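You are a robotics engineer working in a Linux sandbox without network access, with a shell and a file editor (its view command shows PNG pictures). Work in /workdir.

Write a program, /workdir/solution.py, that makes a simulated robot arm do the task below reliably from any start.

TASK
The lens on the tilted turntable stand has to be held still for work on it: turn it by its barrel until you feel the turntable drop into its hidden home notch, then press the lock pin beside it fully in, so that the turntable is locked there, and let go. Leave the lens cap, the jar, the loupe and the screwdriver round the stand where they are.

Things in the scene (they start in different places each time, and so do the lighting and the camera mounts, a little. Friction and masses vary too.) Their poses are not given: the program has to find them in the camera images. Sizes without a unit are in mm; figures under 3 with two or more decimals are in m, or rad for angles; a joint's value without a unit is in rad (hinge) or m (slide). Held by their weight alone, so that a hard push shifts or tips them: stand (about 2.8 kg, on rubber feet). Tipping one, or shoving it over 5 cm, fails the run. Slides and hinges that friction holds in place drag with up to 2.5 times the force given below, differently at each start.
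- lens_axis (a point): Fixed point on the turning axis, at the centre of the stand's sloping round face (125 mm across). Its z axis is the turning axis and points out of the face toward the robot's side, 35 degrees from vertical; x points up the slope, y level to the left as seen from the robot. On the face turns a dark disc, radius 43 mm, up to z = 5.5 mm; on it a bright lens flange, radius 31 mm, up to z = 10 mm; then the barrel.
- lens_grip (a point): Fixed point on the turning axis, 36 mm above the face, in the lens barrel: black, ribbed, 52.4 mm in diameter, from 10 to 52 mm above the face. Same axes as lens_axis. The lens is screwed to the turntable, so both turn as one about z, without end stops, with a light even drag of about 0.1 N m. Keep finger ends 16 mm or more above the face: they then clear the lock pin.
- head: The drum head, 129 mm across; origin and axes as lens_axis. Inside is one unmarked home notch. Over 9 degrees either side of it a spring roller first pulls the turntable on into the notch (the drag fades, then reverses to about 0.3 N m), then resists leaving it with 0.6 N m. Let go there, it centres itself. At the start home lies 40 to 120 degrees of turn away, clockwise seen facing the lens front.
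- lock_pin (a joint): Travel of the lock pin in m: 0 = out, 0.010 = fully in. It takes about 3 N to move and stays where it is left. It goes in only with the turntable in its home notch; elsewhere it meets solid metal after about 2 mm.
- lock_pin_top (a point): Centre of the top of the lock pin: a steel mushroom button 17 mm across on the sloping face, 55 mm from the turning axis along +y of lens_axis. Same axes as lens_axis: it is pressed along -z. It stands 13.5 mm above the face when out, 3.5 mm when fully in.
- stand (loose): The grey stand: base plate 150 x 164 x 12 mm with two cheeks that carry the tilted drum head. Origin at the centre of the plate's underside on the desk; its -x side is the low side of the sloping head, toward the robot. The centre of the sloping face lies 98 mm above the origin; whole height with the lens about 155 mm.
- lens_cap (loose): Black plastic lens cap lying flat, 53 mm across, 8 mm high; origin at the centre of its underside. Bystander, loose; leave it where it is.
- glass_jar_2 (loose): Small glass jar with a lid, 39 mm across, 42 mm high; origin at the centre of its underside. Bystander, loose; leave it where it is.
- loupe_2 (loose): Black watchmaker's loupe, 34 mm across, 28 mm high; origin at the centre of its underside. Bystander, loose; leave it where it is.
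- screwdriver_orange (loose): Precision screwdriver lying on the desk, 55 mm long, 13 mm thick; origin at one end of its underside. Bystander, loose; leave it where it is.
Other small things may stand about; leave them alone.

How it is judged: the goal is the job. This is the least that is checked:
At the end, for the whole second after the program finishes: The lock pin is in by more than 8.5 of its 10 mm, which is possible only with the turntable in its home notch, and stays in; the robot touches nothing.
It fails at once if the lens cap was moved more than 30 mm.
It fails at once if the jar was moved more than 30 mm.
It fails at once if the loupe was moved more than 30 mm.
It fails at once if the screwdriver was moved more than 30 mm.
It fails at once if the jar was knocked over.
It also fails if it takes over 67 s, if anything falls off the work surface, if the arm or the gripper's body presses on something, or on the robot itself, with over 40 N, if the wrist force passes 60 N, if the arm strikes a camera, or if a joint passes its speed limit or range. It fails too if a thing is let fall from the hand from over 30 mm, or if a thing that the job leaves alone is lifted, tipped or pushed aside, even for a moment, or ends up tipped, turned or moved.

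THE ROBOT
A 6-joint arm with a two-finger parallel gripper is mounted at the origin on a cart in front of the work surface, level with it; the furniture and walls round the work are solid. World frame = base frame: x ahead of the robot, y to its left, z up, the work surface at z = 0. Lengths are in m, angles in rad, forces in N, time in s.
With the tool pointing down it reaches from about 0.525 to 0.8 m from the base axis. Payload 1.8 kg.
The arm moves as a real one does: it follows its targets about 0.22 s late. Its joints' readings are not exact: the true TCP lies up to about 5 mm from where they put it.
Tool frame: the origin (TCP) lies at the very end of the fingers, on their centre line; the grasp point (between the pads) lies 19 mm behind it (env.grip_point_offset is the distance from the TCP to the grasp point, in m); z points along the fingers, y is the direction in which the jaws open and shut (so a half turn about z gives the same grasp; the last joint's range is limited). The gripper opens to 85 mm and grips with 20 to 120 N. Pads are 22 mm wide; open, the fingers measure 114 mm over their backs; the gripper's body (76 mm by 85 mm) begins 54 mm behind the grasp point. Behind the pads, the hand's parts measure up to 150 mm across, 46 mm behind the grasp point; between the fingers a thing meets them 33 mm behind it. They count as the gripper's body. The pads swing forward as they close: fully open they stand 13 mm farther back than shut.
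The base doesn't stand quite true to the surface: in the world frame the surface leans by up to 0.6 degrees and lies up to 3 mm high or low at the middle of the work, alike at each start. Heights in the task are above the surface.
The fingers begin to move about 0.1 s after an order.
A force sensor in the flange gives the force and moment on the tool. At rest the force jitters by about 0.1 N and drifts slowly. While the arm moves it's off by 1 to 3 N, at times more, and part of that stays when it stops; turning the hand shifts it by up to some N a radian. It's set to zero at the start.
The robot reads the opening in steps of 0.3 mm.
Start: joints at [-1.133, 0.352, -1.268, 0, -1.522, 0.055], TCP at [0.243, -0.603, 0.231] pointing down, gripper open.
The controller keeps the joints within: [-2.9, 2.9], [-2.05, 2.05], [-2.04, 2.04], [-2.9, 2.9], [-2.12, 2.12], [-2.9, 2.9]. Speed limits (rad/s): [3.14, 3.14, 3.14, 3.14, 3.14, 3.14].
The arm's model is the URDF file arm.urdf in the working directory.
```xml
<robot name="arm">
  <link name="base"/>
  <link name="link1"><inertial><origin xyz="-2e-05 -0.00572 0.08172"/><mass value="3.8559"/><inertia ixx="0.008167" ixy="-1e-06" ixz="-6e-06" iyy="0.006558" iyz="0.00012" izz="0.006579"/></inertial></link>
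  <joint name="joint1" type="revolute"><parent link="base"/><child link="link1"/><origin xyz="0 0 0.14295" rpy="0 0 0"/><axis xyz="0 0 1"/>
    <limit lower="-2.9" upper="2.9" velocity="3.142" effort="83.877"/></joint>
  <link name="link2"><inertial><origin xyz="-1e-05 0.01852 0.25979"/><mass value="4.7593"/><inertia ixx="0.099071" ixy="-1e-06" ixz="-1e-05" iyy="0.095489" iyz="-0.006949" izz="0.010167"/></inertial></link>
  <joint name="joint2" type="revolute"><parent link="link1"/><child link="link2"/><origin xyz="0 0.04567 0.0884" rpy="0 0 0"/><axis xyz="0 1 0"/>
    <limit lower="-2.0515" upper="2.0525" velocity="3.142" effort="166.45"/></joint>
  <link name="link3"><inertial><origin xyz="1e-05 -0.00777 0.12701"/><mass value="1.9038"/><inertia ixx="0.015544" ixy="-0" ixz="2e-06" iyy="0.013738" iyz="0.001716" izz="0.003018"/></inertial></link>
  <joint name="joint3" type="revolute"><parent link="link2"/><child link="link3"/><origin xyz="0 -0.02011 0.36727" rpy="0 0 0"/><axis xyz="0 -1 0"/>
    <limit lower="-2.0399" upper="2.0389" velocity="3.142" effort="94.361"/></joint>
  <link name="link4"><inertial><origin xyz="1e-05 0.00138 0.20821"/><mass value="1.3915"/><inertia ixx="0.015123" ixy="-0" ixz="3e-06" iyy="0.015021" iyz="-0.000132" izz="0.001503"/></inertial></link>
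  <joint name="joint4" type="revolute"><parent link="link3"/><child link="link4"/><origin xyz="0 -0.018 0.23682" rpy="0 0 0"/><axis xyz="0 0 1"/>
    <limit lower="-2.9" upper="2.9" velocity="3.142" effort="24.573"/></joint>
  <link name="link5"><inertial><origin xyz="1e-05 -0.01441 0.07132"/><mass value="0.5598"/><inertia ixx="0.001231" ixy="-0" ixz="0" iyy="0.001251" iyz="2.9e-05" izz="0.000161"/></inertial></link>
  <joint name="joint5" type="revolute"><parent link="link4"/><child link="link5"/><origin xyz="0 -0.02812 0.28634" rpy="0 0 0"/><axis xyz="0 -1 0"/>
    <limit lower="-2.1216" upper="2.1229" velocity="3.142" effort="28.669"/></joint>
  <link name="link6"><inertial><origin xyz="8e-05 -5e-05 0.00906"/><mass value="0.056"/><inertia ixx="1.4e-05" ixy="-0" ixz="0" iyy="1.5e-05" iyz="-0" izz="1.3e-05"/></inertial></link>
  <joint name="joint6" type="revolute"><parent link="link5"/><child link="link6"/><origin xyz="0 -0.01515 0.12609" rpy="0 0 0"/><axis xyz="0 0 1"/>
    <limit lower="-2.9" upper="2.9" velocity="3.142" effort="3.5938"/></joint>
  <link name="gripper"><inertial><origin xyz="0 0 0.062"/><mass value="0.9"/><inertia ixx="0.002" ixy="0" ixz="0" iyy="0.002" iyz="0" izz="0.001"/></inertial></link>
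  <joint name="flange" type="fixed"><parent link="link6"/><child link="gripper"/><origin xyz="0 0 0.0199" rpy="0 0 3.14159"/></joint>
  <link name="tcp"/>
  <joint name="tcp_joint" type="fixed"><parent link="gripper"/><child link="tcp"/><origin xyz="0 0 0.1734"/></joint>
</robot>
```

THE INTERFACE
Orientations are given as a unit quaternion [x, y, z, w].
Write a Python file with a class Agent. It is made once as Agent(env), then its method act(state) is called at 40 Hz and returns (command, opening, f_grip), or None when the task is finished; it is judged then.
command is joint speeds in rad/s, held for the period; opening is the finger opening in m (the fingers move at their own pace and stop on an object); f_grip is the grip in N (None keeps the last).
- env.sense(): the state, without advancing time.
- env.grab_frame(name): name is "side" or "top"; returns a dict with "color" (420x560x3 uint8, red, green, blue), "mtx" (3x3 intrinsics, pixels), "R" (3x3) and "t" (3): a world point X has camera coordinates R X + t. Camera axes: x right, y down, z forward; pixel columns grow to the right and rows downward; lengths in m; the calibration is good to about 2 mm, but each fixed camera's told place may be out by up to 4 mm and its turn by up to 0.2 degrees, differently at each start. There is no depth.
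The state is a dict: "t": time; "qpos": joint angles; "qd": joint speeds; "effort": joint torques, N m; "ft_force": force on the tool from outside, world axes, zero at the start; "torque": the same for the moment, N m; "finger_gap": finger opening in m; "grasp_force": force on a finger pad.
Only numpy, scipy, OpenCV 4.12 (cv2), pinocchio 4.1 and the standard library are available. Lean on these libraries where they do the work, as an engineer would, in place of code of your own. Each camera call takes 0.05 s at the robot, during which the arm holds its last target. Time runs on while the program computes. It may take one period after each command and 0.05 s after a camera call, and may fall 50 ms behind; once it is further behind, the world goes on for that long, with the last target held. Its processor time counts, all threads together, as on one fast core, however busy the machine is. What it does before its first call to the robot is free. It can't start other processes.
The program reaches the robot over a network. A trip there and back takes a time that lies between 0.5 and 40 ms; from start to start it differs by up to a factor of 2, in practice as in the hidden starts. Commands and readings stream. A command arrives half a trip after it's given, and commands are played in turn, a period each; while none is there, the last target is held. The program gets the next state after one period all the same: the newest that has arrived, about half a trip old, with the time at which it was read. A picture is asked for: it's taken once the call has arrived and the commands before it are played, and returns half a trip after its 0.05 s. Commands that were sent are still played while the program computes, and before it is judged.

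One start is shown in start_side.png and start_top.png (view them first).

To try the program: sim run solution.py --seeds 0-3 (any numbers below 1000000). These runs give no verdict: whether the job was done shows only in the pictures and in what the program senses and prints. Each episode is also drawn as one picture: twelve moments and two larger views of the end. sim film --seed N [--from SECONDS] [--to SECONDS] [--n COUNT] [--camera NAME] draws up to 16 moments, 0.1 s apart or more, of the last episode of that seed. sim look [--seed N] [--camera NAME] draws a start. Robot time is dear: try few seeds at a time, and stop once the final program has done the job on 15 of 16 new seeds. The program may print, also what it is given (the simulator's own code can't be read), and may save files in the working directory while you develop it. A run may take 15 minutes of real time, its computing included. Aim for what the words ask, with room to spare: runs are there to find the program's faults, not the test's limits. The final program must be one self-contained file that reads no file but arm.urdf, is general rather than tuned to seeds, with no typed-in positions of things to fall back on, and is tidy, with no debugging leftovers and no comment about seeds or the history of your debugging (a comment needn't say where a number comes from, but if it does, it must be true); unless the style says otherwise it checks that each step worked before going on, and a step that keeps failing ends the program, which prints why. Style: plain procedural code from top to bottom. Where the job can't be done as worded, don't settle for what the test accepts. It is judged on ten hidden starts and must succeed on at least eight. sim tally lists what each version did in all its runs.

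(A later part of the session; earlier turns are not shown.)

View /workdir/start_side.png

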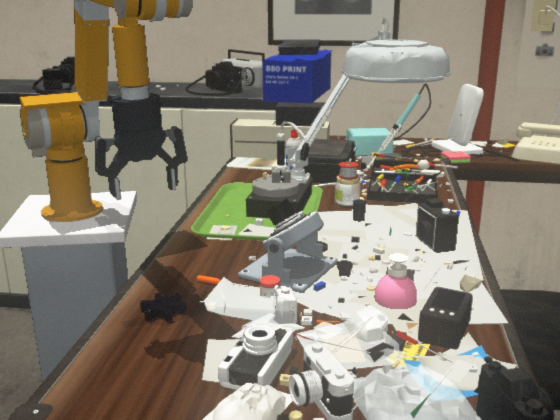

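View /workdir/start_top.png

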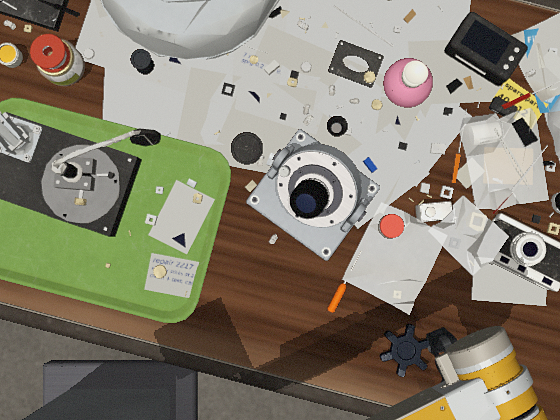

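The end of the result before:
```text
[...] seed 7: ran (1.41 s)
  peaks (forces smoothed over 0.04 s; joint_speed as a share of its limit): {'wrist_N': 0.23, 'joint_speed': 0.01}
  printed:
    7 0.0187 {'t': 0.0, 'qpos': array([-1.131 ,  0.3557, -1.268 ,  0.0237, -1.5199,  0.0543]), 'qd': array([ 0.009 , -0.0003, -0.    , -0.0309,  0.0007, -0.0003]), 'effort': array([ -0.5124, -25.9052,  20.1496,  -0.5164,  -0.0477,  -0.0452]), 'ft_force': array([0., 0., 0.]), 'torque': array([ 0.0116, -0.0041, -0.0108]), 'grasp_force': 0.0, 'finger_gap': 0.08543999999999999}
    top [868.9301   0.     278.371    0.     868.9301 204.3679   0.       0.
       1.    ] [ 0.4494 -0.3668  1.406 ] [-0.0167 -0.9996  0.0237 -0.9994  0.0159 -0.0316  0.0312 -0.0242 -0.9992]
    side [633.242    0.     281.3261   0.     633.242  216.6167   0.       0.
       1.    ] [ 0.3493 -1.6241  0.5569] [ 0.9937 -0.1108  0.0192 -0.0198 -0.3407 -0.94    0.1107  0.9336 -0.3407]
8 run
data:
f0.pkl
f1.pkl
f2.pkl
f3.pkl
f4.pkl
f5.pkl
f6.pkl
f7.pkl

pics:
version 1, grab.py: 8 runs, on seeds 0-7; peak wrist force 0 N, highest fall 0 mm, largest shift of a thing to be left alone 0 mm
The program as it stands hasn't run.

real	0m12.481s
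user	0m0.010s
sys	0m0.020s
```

```bash
cd /workdir; python3 -c "
import cv2,pickle,numpy as np
for n in ('top','side'):
    ims=[pickle.load(open(f'data/f{k}.pkl','rb'))[n]['color'][...,::-1] for k in range(8)]
    ims.append(ims[0]*0)
    cv2.imwrite(f'/tmp/all_{n}.png',np.vstack([np.hstack(ims[i:i+3]) for i in (0,3,6)]))
"
```

View /tmp/all_top.png

View /tmp/all_side.png

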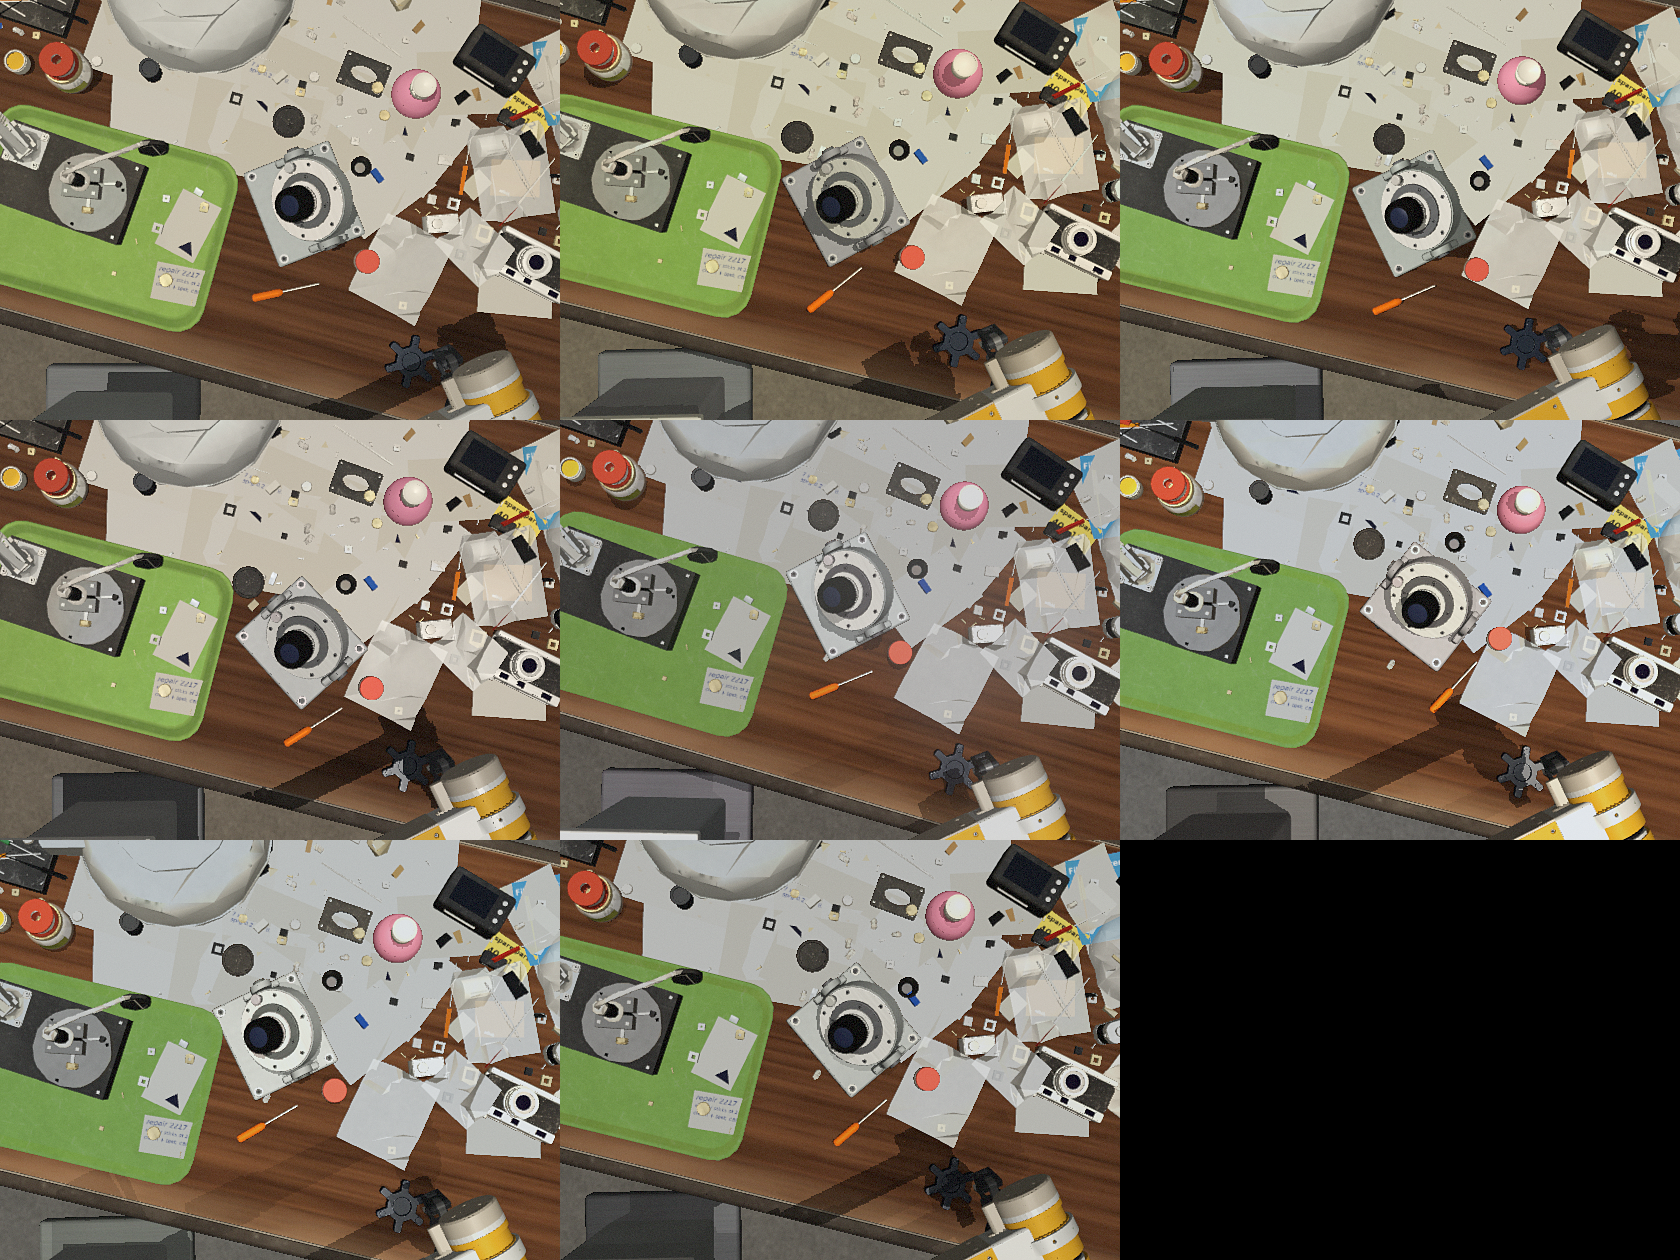

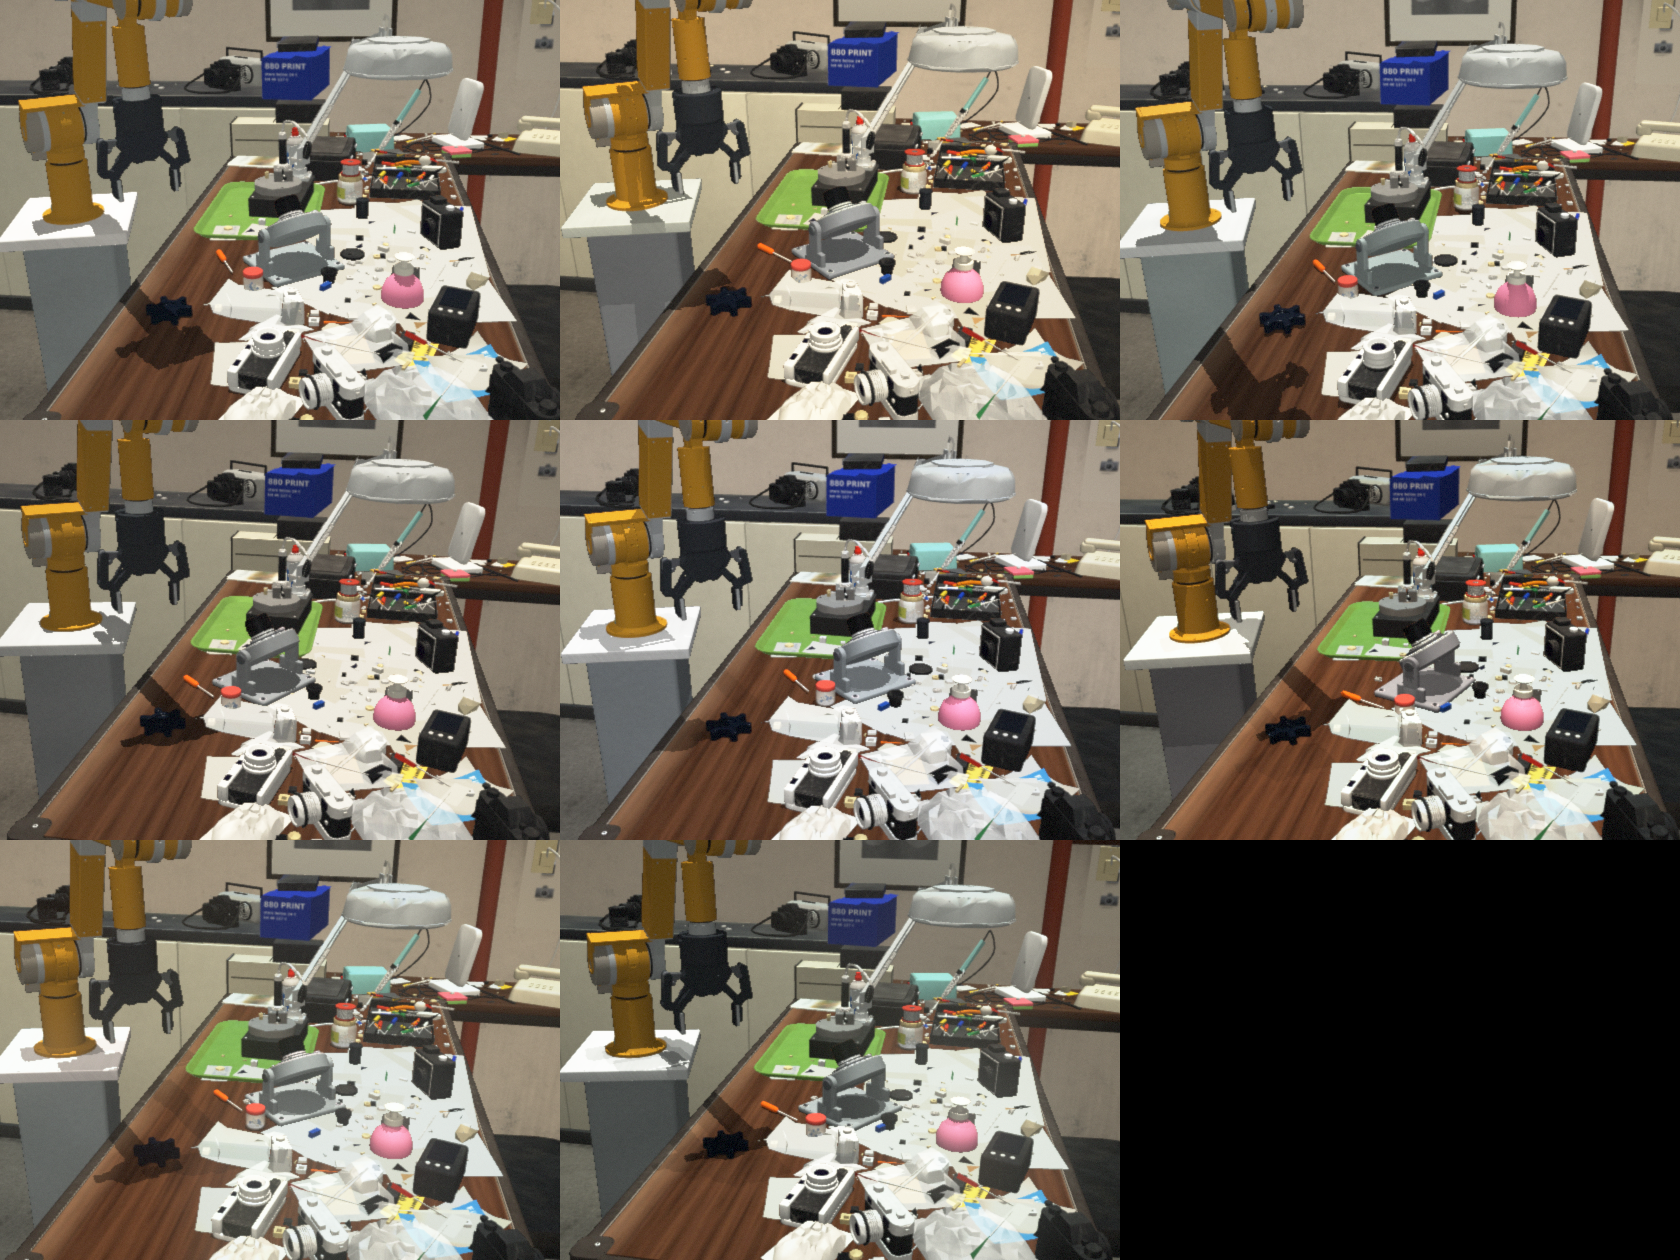

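```bash
cd /workdir; cat > vis.py <<'E'
import cv2, numpy as np
from scipy.optimize import least_squares
from scipy.ndimage import map_coordinates
from scipy.spatial.transform import Rotation as Rot
TILT=np.radians(35); FACE_HEIGHT=0.098; BARREL_R=0.0262; BARREL_TOP=0.052
def lens_frame(pose):
    x,y,yaw=pose[:3]
    return np.array([x,y,FACE_HEIGHT]), Rot.from_euler("ZY",[yaw,-TILT]).as_matrix()
def project(frame,pts):
    c=(pts@frame["R"].T+frame["t"])@frame["mtx"].T
    return c[...,:2]/c[...,2:]
def back_project(frame,px,h):
    eye=-frame["R"].T@frame["t"]
    ray=frame["R"].T@np.linalg.solve(frame["mtx"],[px[0],px[1],1.0])
    return eye+ray*(h-eye[2])/ray[2]
def outline(pose):
    """points, outward points, polarity"""
    o,R=lens_frame(pose)
    P,N,S=[],[],[]
    for r,z,a0,a1,n,s in ((0.0625,0,-60,60,16,-1),(0.0625,0,120,240,12,0),(0.043,0.0055,-100,100,24,1),(0.031,0.010,-80,80,16,-1),(BARREL_R,BARREL_TOP,100,260,20,1),(BARREL_R,0.012,-70,70,14,1)):
        a=np.radians(np.linspace(a0,a1,n)); d=np.c_[np.cos(a),np.sin(a),0*a]
        P.append(o+(r*d+[0,0,z])@R.T); N.append(d@R.T); S.append(np.full(n,s))
    Z=Rot.from_euler("z",pose[2]).as_matrix()
    for a,b,nn,n in (((-.075,-.075),(-.075,.075),(-1,0),24),((-.07,.082),(-.03,.082),(0,1),8),((-.07,-.082),(-.03,-.082),(0,-1),8),((.03,.082),(.07,.082),(0,1),8),((.03,-.082),(.07,-.082),(0,-1),8),((.075,.05),(.075,.077),(1,0),6),((.075,-.05),(.075,-.077),(1,0),6)):
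        p=np.c_[np.linspace(a,b,n),np.full(n,0.011)]
        P.append(p@Z.T+[pose[0],pose[1],0]); N.append(np.tile(Z@[*nn,0],(n,1))); S.append(np.zeros(n))
    return np.vstack(P),np.vstack(N),np.concatenate(S)
E
cat > t1.py <<'E'
from vis import *
import pickle,time
def profile(frame,img,pose,offs):
    P,N,S=outline(pose); p=project(frame,P); n=project(frame,P+1e-3*N)-p; n/=np.linalg.norm(n,axis=1)[:,None]
    q=p[:,None]+offs[None,:,None]*n[:,None]
    f=lambda q: map_coordinates(img,[q[...,1],q[...,0]],order=1,mode='nearest')
    g=f(q+.7*n[:,None])-f(q-.7*n[:,None])
    return p,n,np.where(S[:,None]==0,abs(g),S[:,None]*g)
out=[];out2=[];poses=[]
for k in range(8):
    F=pickle.load(open(f'data/f{k}.pkl','rb')); fr=F['top']; t0=time.time()
    gray=cv2.cvtColor(fr['color'],cv2.COLOR_RGB2GRAY).astype(np.float32); img=cv2.GaussianBlur(gray,(0,0),.7)
    dark=(img<0.3*np.percentile(img,80)).astype(np.uint8)
    dist=cv2.distanceTransform(dark,cv2.DIST_L2,5)
    pk=(dist==cv2.dilate(dist,np.ones((15,15))))&(dist>12)&(dist<24)
    n,_,_,cs=cv2.connectedComponentsWithStats(pk.astype(np.uint8))
    res=[]
    for c in cs[1:]:
        X=back_project(fr,c,FACE_HEIGHT+.031*np.cos(TILT))
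        for yaw in np.arctan2(X[1],X[0])+np.radians(np.arange(-60,61,5)):
            pose=np.r_[X[:2]+.031*np.sin(TILT)*np.array([np.cos(yaw),np.sin(yaw)]),yaw]
            res.append((np.clip(profile(fr,img,pose,np.arange(-3,3.1))[2].max(1),0,25).mean(),pose,c))
    res.sort(key=lambda r:-r[0]); pose=res[0][1]
    for w in (5,3,2,2):
        offs=np.arange(-w,w+.01,.2); p,nn,g=profile(fr,img,pose,offs); tgt=p+offs[g.argmax(1)][:,None]*nn; ok=g.max(1)>8
        s=least_squares(lambda x:((project(fr,outline(x)[0])-tgt)*nn).sum(1)[ok],pose,loss='cauchy',f_scale=.5,x_scale=[1,1,15]); pose=s.x
    print(k,n-1,res[0][0],[r[0] for r in res if (r[2]!=res[0][2]).any()][:1],pose[:2],np.degrees(pose[2]),np.degrees(pose[2]-np.arctan2(pose[1],pose[0])),np.hypot(*pose[:2]),(abs(s.fun)<1).sum()/len(ok),time.time()-t0)
    poses.append(pose)
    for f,o in((fr,out),(F['side'],out2)):
        c=project(f,lens_frame(pose)[0]-[0,0,.02]).astype(int)-75
        z=cv2.resize(f['color'][c[1]:c[1]+150,c[0]:c[0]+150,::-1],None,fx=4,fy=4,interpolation=cv2.INTER_CUBIC)
        oo,R=lens_frame(pose); a=np.linspace(0,6.28,16); pin=oo+np.c_[.0085*np.cos(a),.055+.0085*np.sin(a),a*0+.0135]@R.T
        for p in project(f,np.vstack([outline(pose)[0],pin])): cv2.circle(z,tuple(((p-c+.5)*4).astype(int).tolist()),1,(0,0,255),-1)
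        o.append(z)
np.save('data/poses.npy',poses)
for o,nm in((out,'a'),(out2,'b')):
    o.append(o[0]*0); cv2.imwrite(f'/tmp/fit{nm}.png',np.vstack([np.hstack(o[i:i+3]) for i in (0,3,6)]))
E
python3 t1.py
```

View /tmp/fita.png

View /tmp/fitb.png

```text
0 9 24.699376947739545 [np.float64(11.747979511934169)] [ 0.52051476 -0.40481395] -68.49603771639727 -30.623170748842337 0.6594012109509532 0.7705882352941177 0.1506791114807129
1 4 24.93767682243796 [np.float64(11.848817438237807)] [ 0.4918924  -0.39623486] -62.397248122014545 -23.544706631884598 0.6316329632301723 0.7411764705882353 0.11846351623535156
2 2 11.971961571188533 [np.float64(8.480593019373277)] [ 0.73251436 -0.71372903] -106.74745122743744 -62.49162694019537 1.0227347719376867 0.18823529411764706 0.09602761268615723
Traceback (most recent call last):
  File "/workdir/t1.py", line 31, in <module>
    z=cv2.resize(f['color'][c[1]:c[1]+150,c[0]:c[0]+150,::-1],None,fx=4,fy=4,interpolation=cv2.INTER_CUBIC)
cv2.error: OpenCV(4.12.0) /io/opencv/modules/imgproc/src/resize.cpp:4208: error: (-215:Assertion failed) !ssize.empty() in function 'resize'
```

```text
The path /tmp/fita.png does not exist. Please provide a valid path.
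```

```text
The path /tmp/fitb.png does not exist. Please provide a valid path.
```

```bash
cd /workdir; python3 - <<'E'
s=open('t1.py').read()
a=s.index("    dark=(img"); b=s.index("    res=[]")
s=s[:a]+"""    blob=cv2.GaussianBlur(gray,(0,0),18)-cv2.GaussianBlur(gray,(0,0),11)
    r_,c_=np.nonzero(blob==cv2.dilate(blob,np.ones((21,21))))
    o_=np.argsort(-blob[r_,c_])[:10]; cs=np.vstack([[0,0],np.c_[c_,r_][o_]]); n=11
    print(np.round(blob[r_,c_][o_]),cs[1])
"""+s[b:]
s=s.replace("np.arange(-60,61,5)","np.arange(-90,91,5)")
open('t1.py','w').write(s)
E
python3 t1.py
```

View /tmp/fita.png

View /tmp/fitb.png

```text
[47. 40. 31. 29. 29. 28. 28. 28. 27. 24.] [296 203]
0 10 24.721532933852252 [np.float64(14.450585286757525)] [ 0.52050845 -0.40481732] -68.46293984119357 -30.589505203958815 0.659398289248611 0.7705882352941177 0.2271733283996582
[36. 36. 33. 31. 30. 29. 28. 27. 25. 25.] [277 203]
1 10 25.0 [np.float64(11.723635011560777)] [ 0.49189985 -0.39623857] -62.38156801224841 -23.52918906675897 0.6316410876276802 0.7764705882352941 0.22883820533752441
[45. 39. 32. 32. 32. 30. 30. 28. 26. 26.] [287 215]
2 10 24.97936659420238 [np.float64(14.154833041920382)] [ 0.4871381  -0.40115037] -65.3866818857143 -25.915776573650326 0.631050828204444 0.6647058823529411 0.22051024436950684
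[43. 31. 30. 30. 29. 29. 29. 28. 27. 25.] [295 228]
3 10 24.401809602625228 [np.float64(15.483013192345114)] [ 0.46850513 -0.41204808] -48.56161030264819 -7.230132944138569 0.6239236147371575 0.7411764705882353 0.2252178192138672
[34. 28. 28. 24. 23. 23. 23. 21. 19. 19.] [277 175]
4 10 24.609931048224954 [np.float64(12.534972089879654)] [ 0.54677835 -0.39930105] -61.82020205208412 -25.68030998628854 0.6770582616571988 0.7058823529411765 0.23897075653076172
[47. 35. 31. 29. 27. 26. 25. 25. 24. 23.] [301 188]
5 10 24.761431795008043 [np.float64(12.34173781451057)] [ 0.53907817 -0.4244273 ] -38.91415344757211 -0.7000694135692939 0.6861077173289065 0.7235294117647059 0.23567581176757812
[51. 36. 30. 29. 28. 26. 24. 24. 24. 24.] [265 194]
6 10 24.500991911046647 [np.float64(12.882645326502184)] [ 0.54119489 -0.38175188] -66.69605146180953 -31.497402941992547 0.6622887654104023 0.6470588235294118 0.24316620826721191
[44. 36. 29. 29. 28. 27. 26. 24. 24. 24.] [288 193]
7 10 24.694981115004595 [np.float64(12.720661791633157)] [ 0.51743831 -0.4264334 ] -50.811268951087726 -11.318509994829277 0.6705131244112106 0.7294117647058823 0.22405672073364258
```

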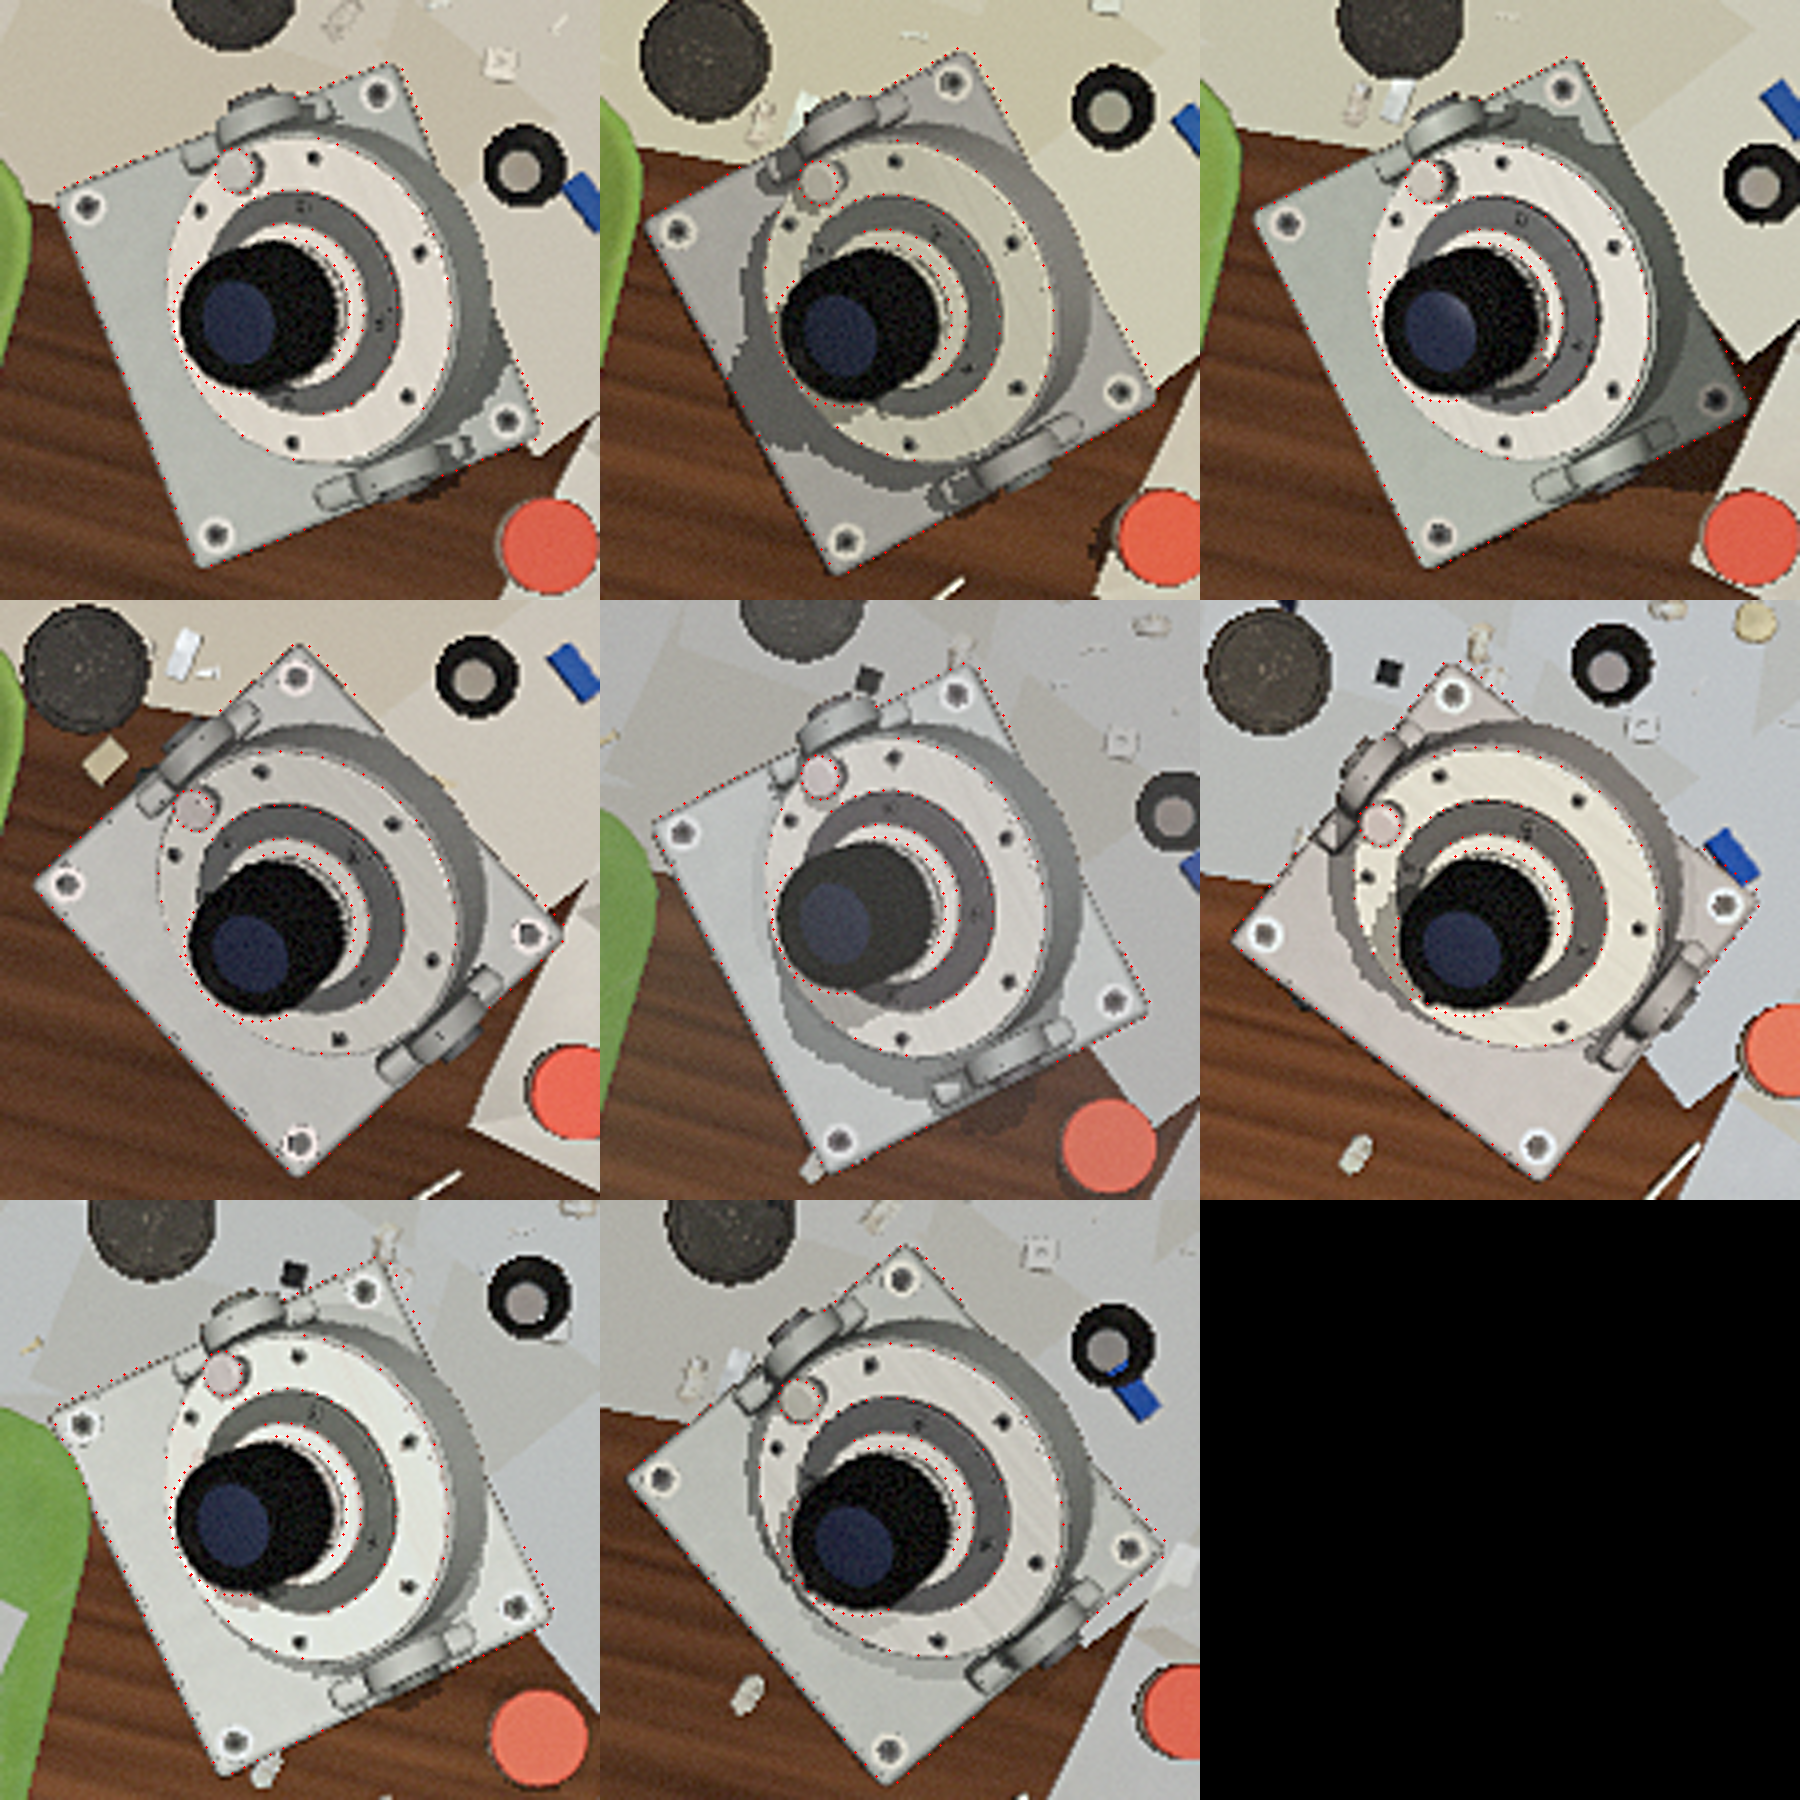

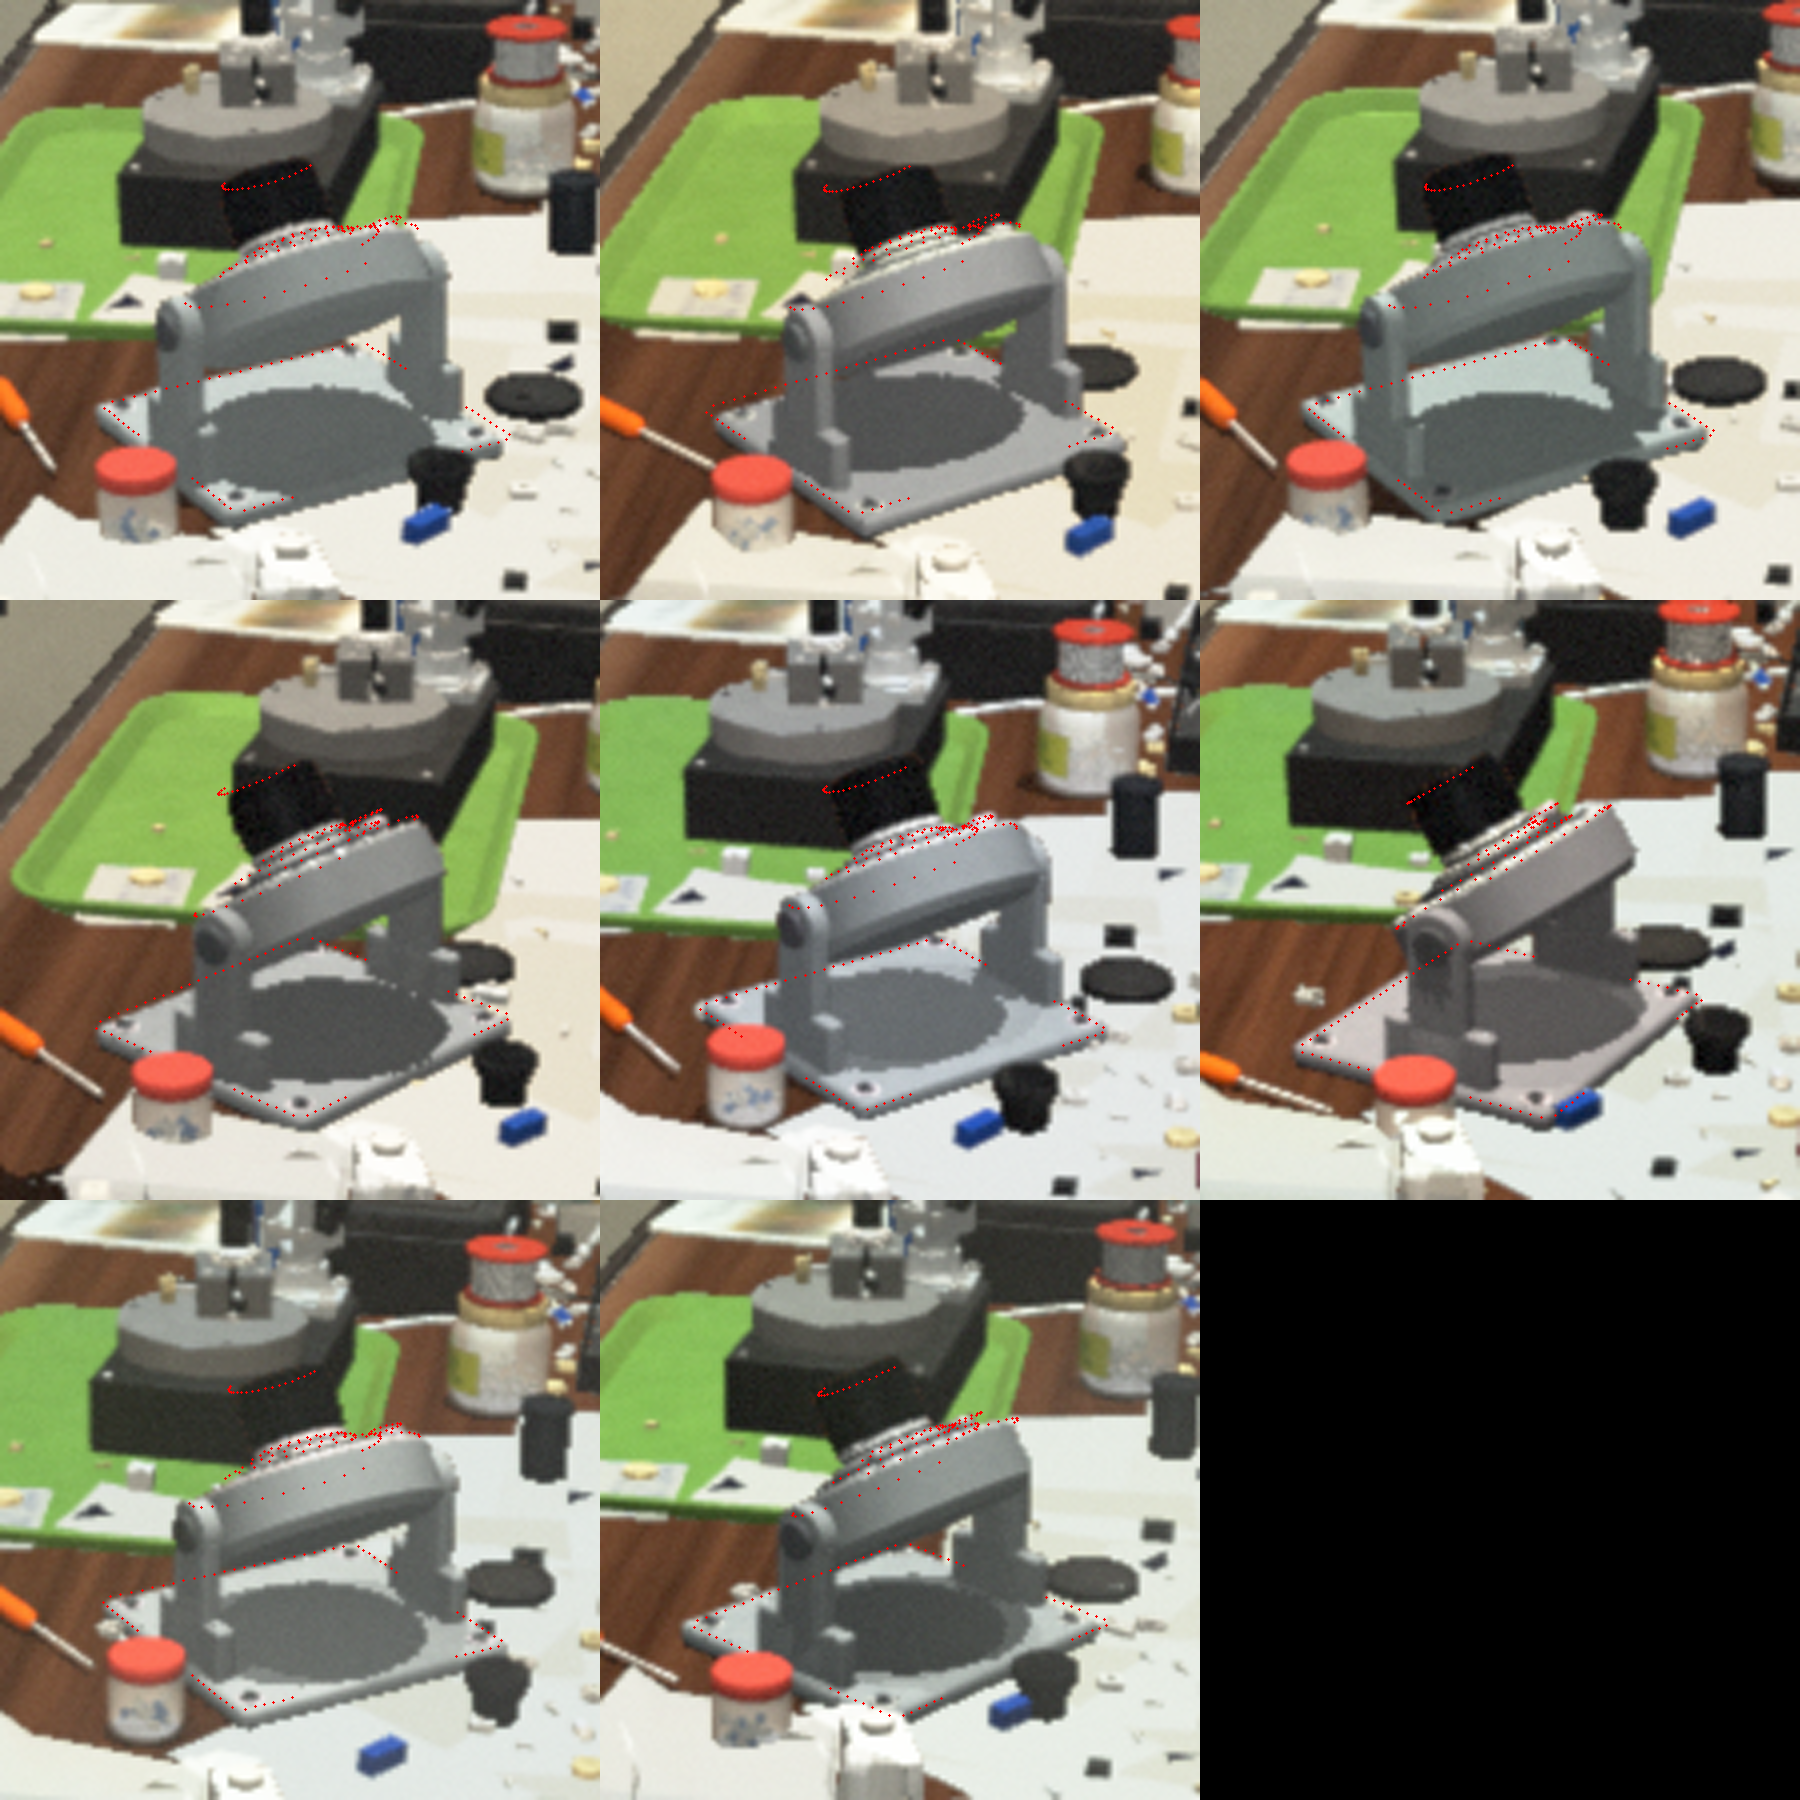

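```bash
cd /workdir; cat > t2.py <<'E'
from vis import *
import pinocchio as pin
np.set_printoptions(precision=3,suppress=True)
m=pin.buildModelFromUrdf('arm.urdf'); d=m.createData(); T=m.getFrameId('tcp')
def fk(q): pin.framesForwardKinematics(m,d,q); return d.oMf[T].copy()
def ik(p,R,q):
    def f(q):
        M=fk(q); return np.r_[M.translation-p,.2*pin.log3(M.rotation@R.T)]
    s=least_squares(f,q); return s.x,np.linalg.norm(s.fun)
q0=np.array([-1.133, 0.352, -1.268, 0, -1.522, 0.055]); print(fk(q0))
poses=list(np.load('data/poses.npy'))+[np.array([.465,-.375,np.radians(-38)]),np.array([.465,-.375,np.radians(-70)]),np.array([.55,-.44,np.radians(-72)])]
for pose in poses:
    o,R=lens_frame(pose); Rt=R@np.diag([-1,1,-1.])
    print(pose)
    for p in ([0,0,.025],[0,0,.06],[0,0,.075],[0,.058,.003],[0,.058,.06]):
        print('   ',p,*ik(o+R@p,Rt,q0+[.4,0,-.5,0,.8,0]))
E
python3 t2.py
```

```text
  R =
    0.373518    -0.927623 -0.000172692
   -0.927623    -0.373518  0.000368929
-0.000406731  2.23917e-05           -1
  p =  0.242808 -0.602951   0.23098

[ 0.521 -0.405 -1.195]
    [0, 0, 0.025] [-0.404  0.061 -1.988 -0.646 -0.745 -1.944] 1.7708189205739038e-11
    [0, 0, 0.06] [-0.373 -0.011 -2.001 -0.619 -0.809 -1.963] 1.6583960983068445e-11
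    [0, 0, 0.075] [-0.36  -0.041 -2.004 -0.609 -0.838 -1.969] 1.5498264020474007e-11
    [0, 0.058, 0.003] [-0.348  0.211 -1.863 -0.677 -0.756 -1.865] 1.9822758698293574e-11
    [0, 0.058, 0.06] [-0.299  0.101 -1.886 -0.638 -0.851 -1.891] 1.721761933449562e-11
[ 0.492 -0.396 -1.089]
    [0, 0, 0.025] [-0.443 -0.054 -2.1   -0.587 -0.673 -2.108] 1.0103896428085346e-10
    [0, 0, 0.06] [-0.414 -0.135 -2.114 -0.558 -0.744 -2.13 ] 3.375832649447193e-10
    [0, 0, 0.075] [-0.401 -0.169 -2.118 -0.547 -0.775 -2.138] 4.820780915700845e-10
    [0, 0.058, 0.003] [-0.368  0.089 -1.997 -0.647 -0.678 -1.986] 2.0852818090163203e-11
    [0, 0.058, 0.06] [-0.321 -0.035 -2.023 -0.601 -0.783 -2.02 ] 3.994802644684436e-11
[ 0.487 -0.401 -1.141]
    [0, 0, 0.025] [-0.44  -0.042 -2.09  -0.613 -0.699 -2.043] 2.7803176420912957e-11
    [0, 0, 0.06] [-0.41  -0.121 -2.103 -0.583 -0.769 -2.065] 3.435475461394435e-11
    [0, 0, 0.075] [-0.396 -0.154 -2.107 -0.573 -0.8   -2.072] 5.31806861860375e-11
    [0, 0.058, 0.003] [-0.372  0.106 -1.98  -0.664 -0.704 -1.933] 1.6063385539696194e-11
    [0, 0.058, 0.06] [-0.322 -0.014 -2.004 -0.618 -0.808 -1.965] 1.2589744089349167e-11
[ 0.469 -0.412 -0.848]
    [0, 0, 0.025] [-0.584 -0.136 -2.154 -0.291 -0.548 -2.674] 7.051644753061295e-10
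    [0, 0, 0.06] [-0.571 -0.23  -2.175 -0.272 -0.622 -2.69 ] 4.3058686244428147e-10
    [0, 0, 0.075] [-0.565 -0.269 -2.181 -0.266 -0.655 -2.695] 3.286319979199792e-10
    [0, 0.058, 0.003] [-0.473 -0.036 -2.109 -0.428 -0.531 -2.455] 2.8482513123440398e-12
    [0, 0.058, 0.06] [-0.443 -0.185 -2.145 -0.385 -0.646 -2.491] 2.026892016537247e-12
[ 0.547 -0.399 -1.079]
    [0, 0, 0.025] [-0.405  0.079 -1.966 -0.599 -0.687 -2.076] 7.259266354860576e-11
    [0, 0, 0.06] [-0.378  0.003 -1.983 -0.574 -0.75  -2.095] 2.0237118700878178e-10
    [0, 0, 0.075] [-0.366 -0.028 -1.989 -0.564 -0.777 -2.102] 2.8993044515898315e-10
    [0, 0.058, 0.003] [-0.339  0.218 -1.853 -0.643 -0.701 -1.98 ] 9.620548840634108e-11
    [0, 0.058, 0.06] [-0.296  0.102 -1.883 -0.604 -0.793 -2.006] 2.617446268562959e-10
[ 0.539 -0.424 -0.679]
    [0, 0, 0.025] [-0.589  0.032 -1.977 -0.103 -0.525  3.304] 4.939120225977588e-10
    [0, 0, 0.06] [-0.585 -0.056 -2.005 -0.097 -0.586  3.3  ] 1.6268688364579686e-10
    [0, 0, 0.075] [-0.584 -0.093 -2.015 -0.095 -0.613  3.298] 1.0866172318683639e-10
    [0, 0.058, 0.003] [-0.479  0.1   -1.956 -0.241 -0.497  3.519] 5.556959744867224e-11
    [0, 0.058, 0.06] [-0.465 -0.043 -2.003 -0.22  -0.593  3.501] 2.996170207220421e-11
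[ 0.541 -0.382 -1.164]
    [0, 0, 0.025] [-0.355  0.074 -1.975 -0.651 -0.755 -1.926] 1.5016918516575276e-11
    [0, 0, 0.06] [-0.324  0.003 -1.987 -0.625 -0.819 -1.943] 1.2595450239156854e-11
    [0, 0, 0.075] [-0.31  -0.026 -1.99  -0.615 -0.847 -1.95 ] 1.1869106990657593e-11
    [0, 0.058, 0.003] [-0.301  0.225 -1.847 -0.679 -0.767 -1.851] 1.544962531009541e-11
    [0, 0.058, 0.06] [-0.252  0.117 -1.869 -0.641 -0.861 -1.875] 1.6306058309441025e-11
[ 0.517 -0.426 -0.887]
    [0, 0, 0.025] [-0.54   0.005 -2.027 -0.376 -0.56  -2.53 ] 1.9886533657288886e-11
    [0, 0, 0.06] [-0.524 -0.083 -2.051 -0.356 -0.624 -2.547] 1.4808920500737563e-11
    [0, 0, 0.075] [-0.517 -0.119 -2.059 -0.348 -0.653 -2.554] 1.2584364340683973e-11
    [0, 0.058, 0.003] [-0.445  0.109 -1.964 -0.483 -0.557 -2.353] 1.8193669599546658e-13
    [0, 0.058, 0.06] [-0.414 -0.027 -2.004 -0.443 -0.655 -2.385] 1.556704904446888e-13
[ 0.465 -0.375 -0.663]
    [0, 0, 0.025] [-0.597 -0.223 -2.211 -0.073 -0.544  3.258] 5.0591253577373615e-11
    [0, 0, 0.06] [-0.594 -0.322 -2.232 -0.068 -0.624  3.254] 1.6144368495217478e-11
    [0, 0, 0.075] [-0.592 -0.364 -2.238 -0.067 -0.659  3.253] 1.2905203046472791e-11
    [0, 0.058, 0.003] [-0.462 -0.15  -2.201 -0.24  -0.502  3.518] 1.7556919430854344e-10
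    [0, 0.058, 0.06] [-0.445 -0.312 -2.236 -0.213 -0.629  3.495] 1.2892427450764652e-11
[ 0.465 -0.375 -1.222]
    [0, 0, 0.025] [-0.384 -0.102 -2.15  -0.658 -0.771 -1.898] 2.012602933324055e-12
    [0, 0, 0.06] [-0.347 -0.178 -2.157 -0.628 -0.847 -1.918] 1.8371817976749317e-12
    [0, 0, 0.075] [-0.331 -0.209 -2.157 -0.617 -0.88  -1.925] 1.7296832567343926e-12
    [0, 0.058, 0.003] [-0.326  0.061 -2.03  -0.699 -0.769 -1.802] 2.4491130908629565e-12
    [0, 0.058, 0.06] [-0.269 -0.053 -2.043 -0.652 -0.879 -1.833] 2.626458463490807e-12
[ 0.55  -0.44  -1.257]
    [0, 0, 0.025] [-0.427  0.193 -1.844 -0.649 -0.775 -1.915] 3.912629767864541e-11
    [0, 0, 0.06] [-0.398  0.126 -1.858 -0.627 -0.833 -1.93 ] 3.9187663807244924e-11
    [0, 0, 0.075] [-0.386  0.098 -1.863 -0.618 -0.859 -1.935] 3.8273996077249564e-11
    [0, 0.058, 0.003] [-0.378  0.341 -1.705 -0.667 -0.795 -1.859] 5.1766109931057303e-11
    [0, 0.058, 0.06] [-0.333  0.238 -1.732 -0.635 -0.88  -1.877] 5.0263495102998666e-11
```

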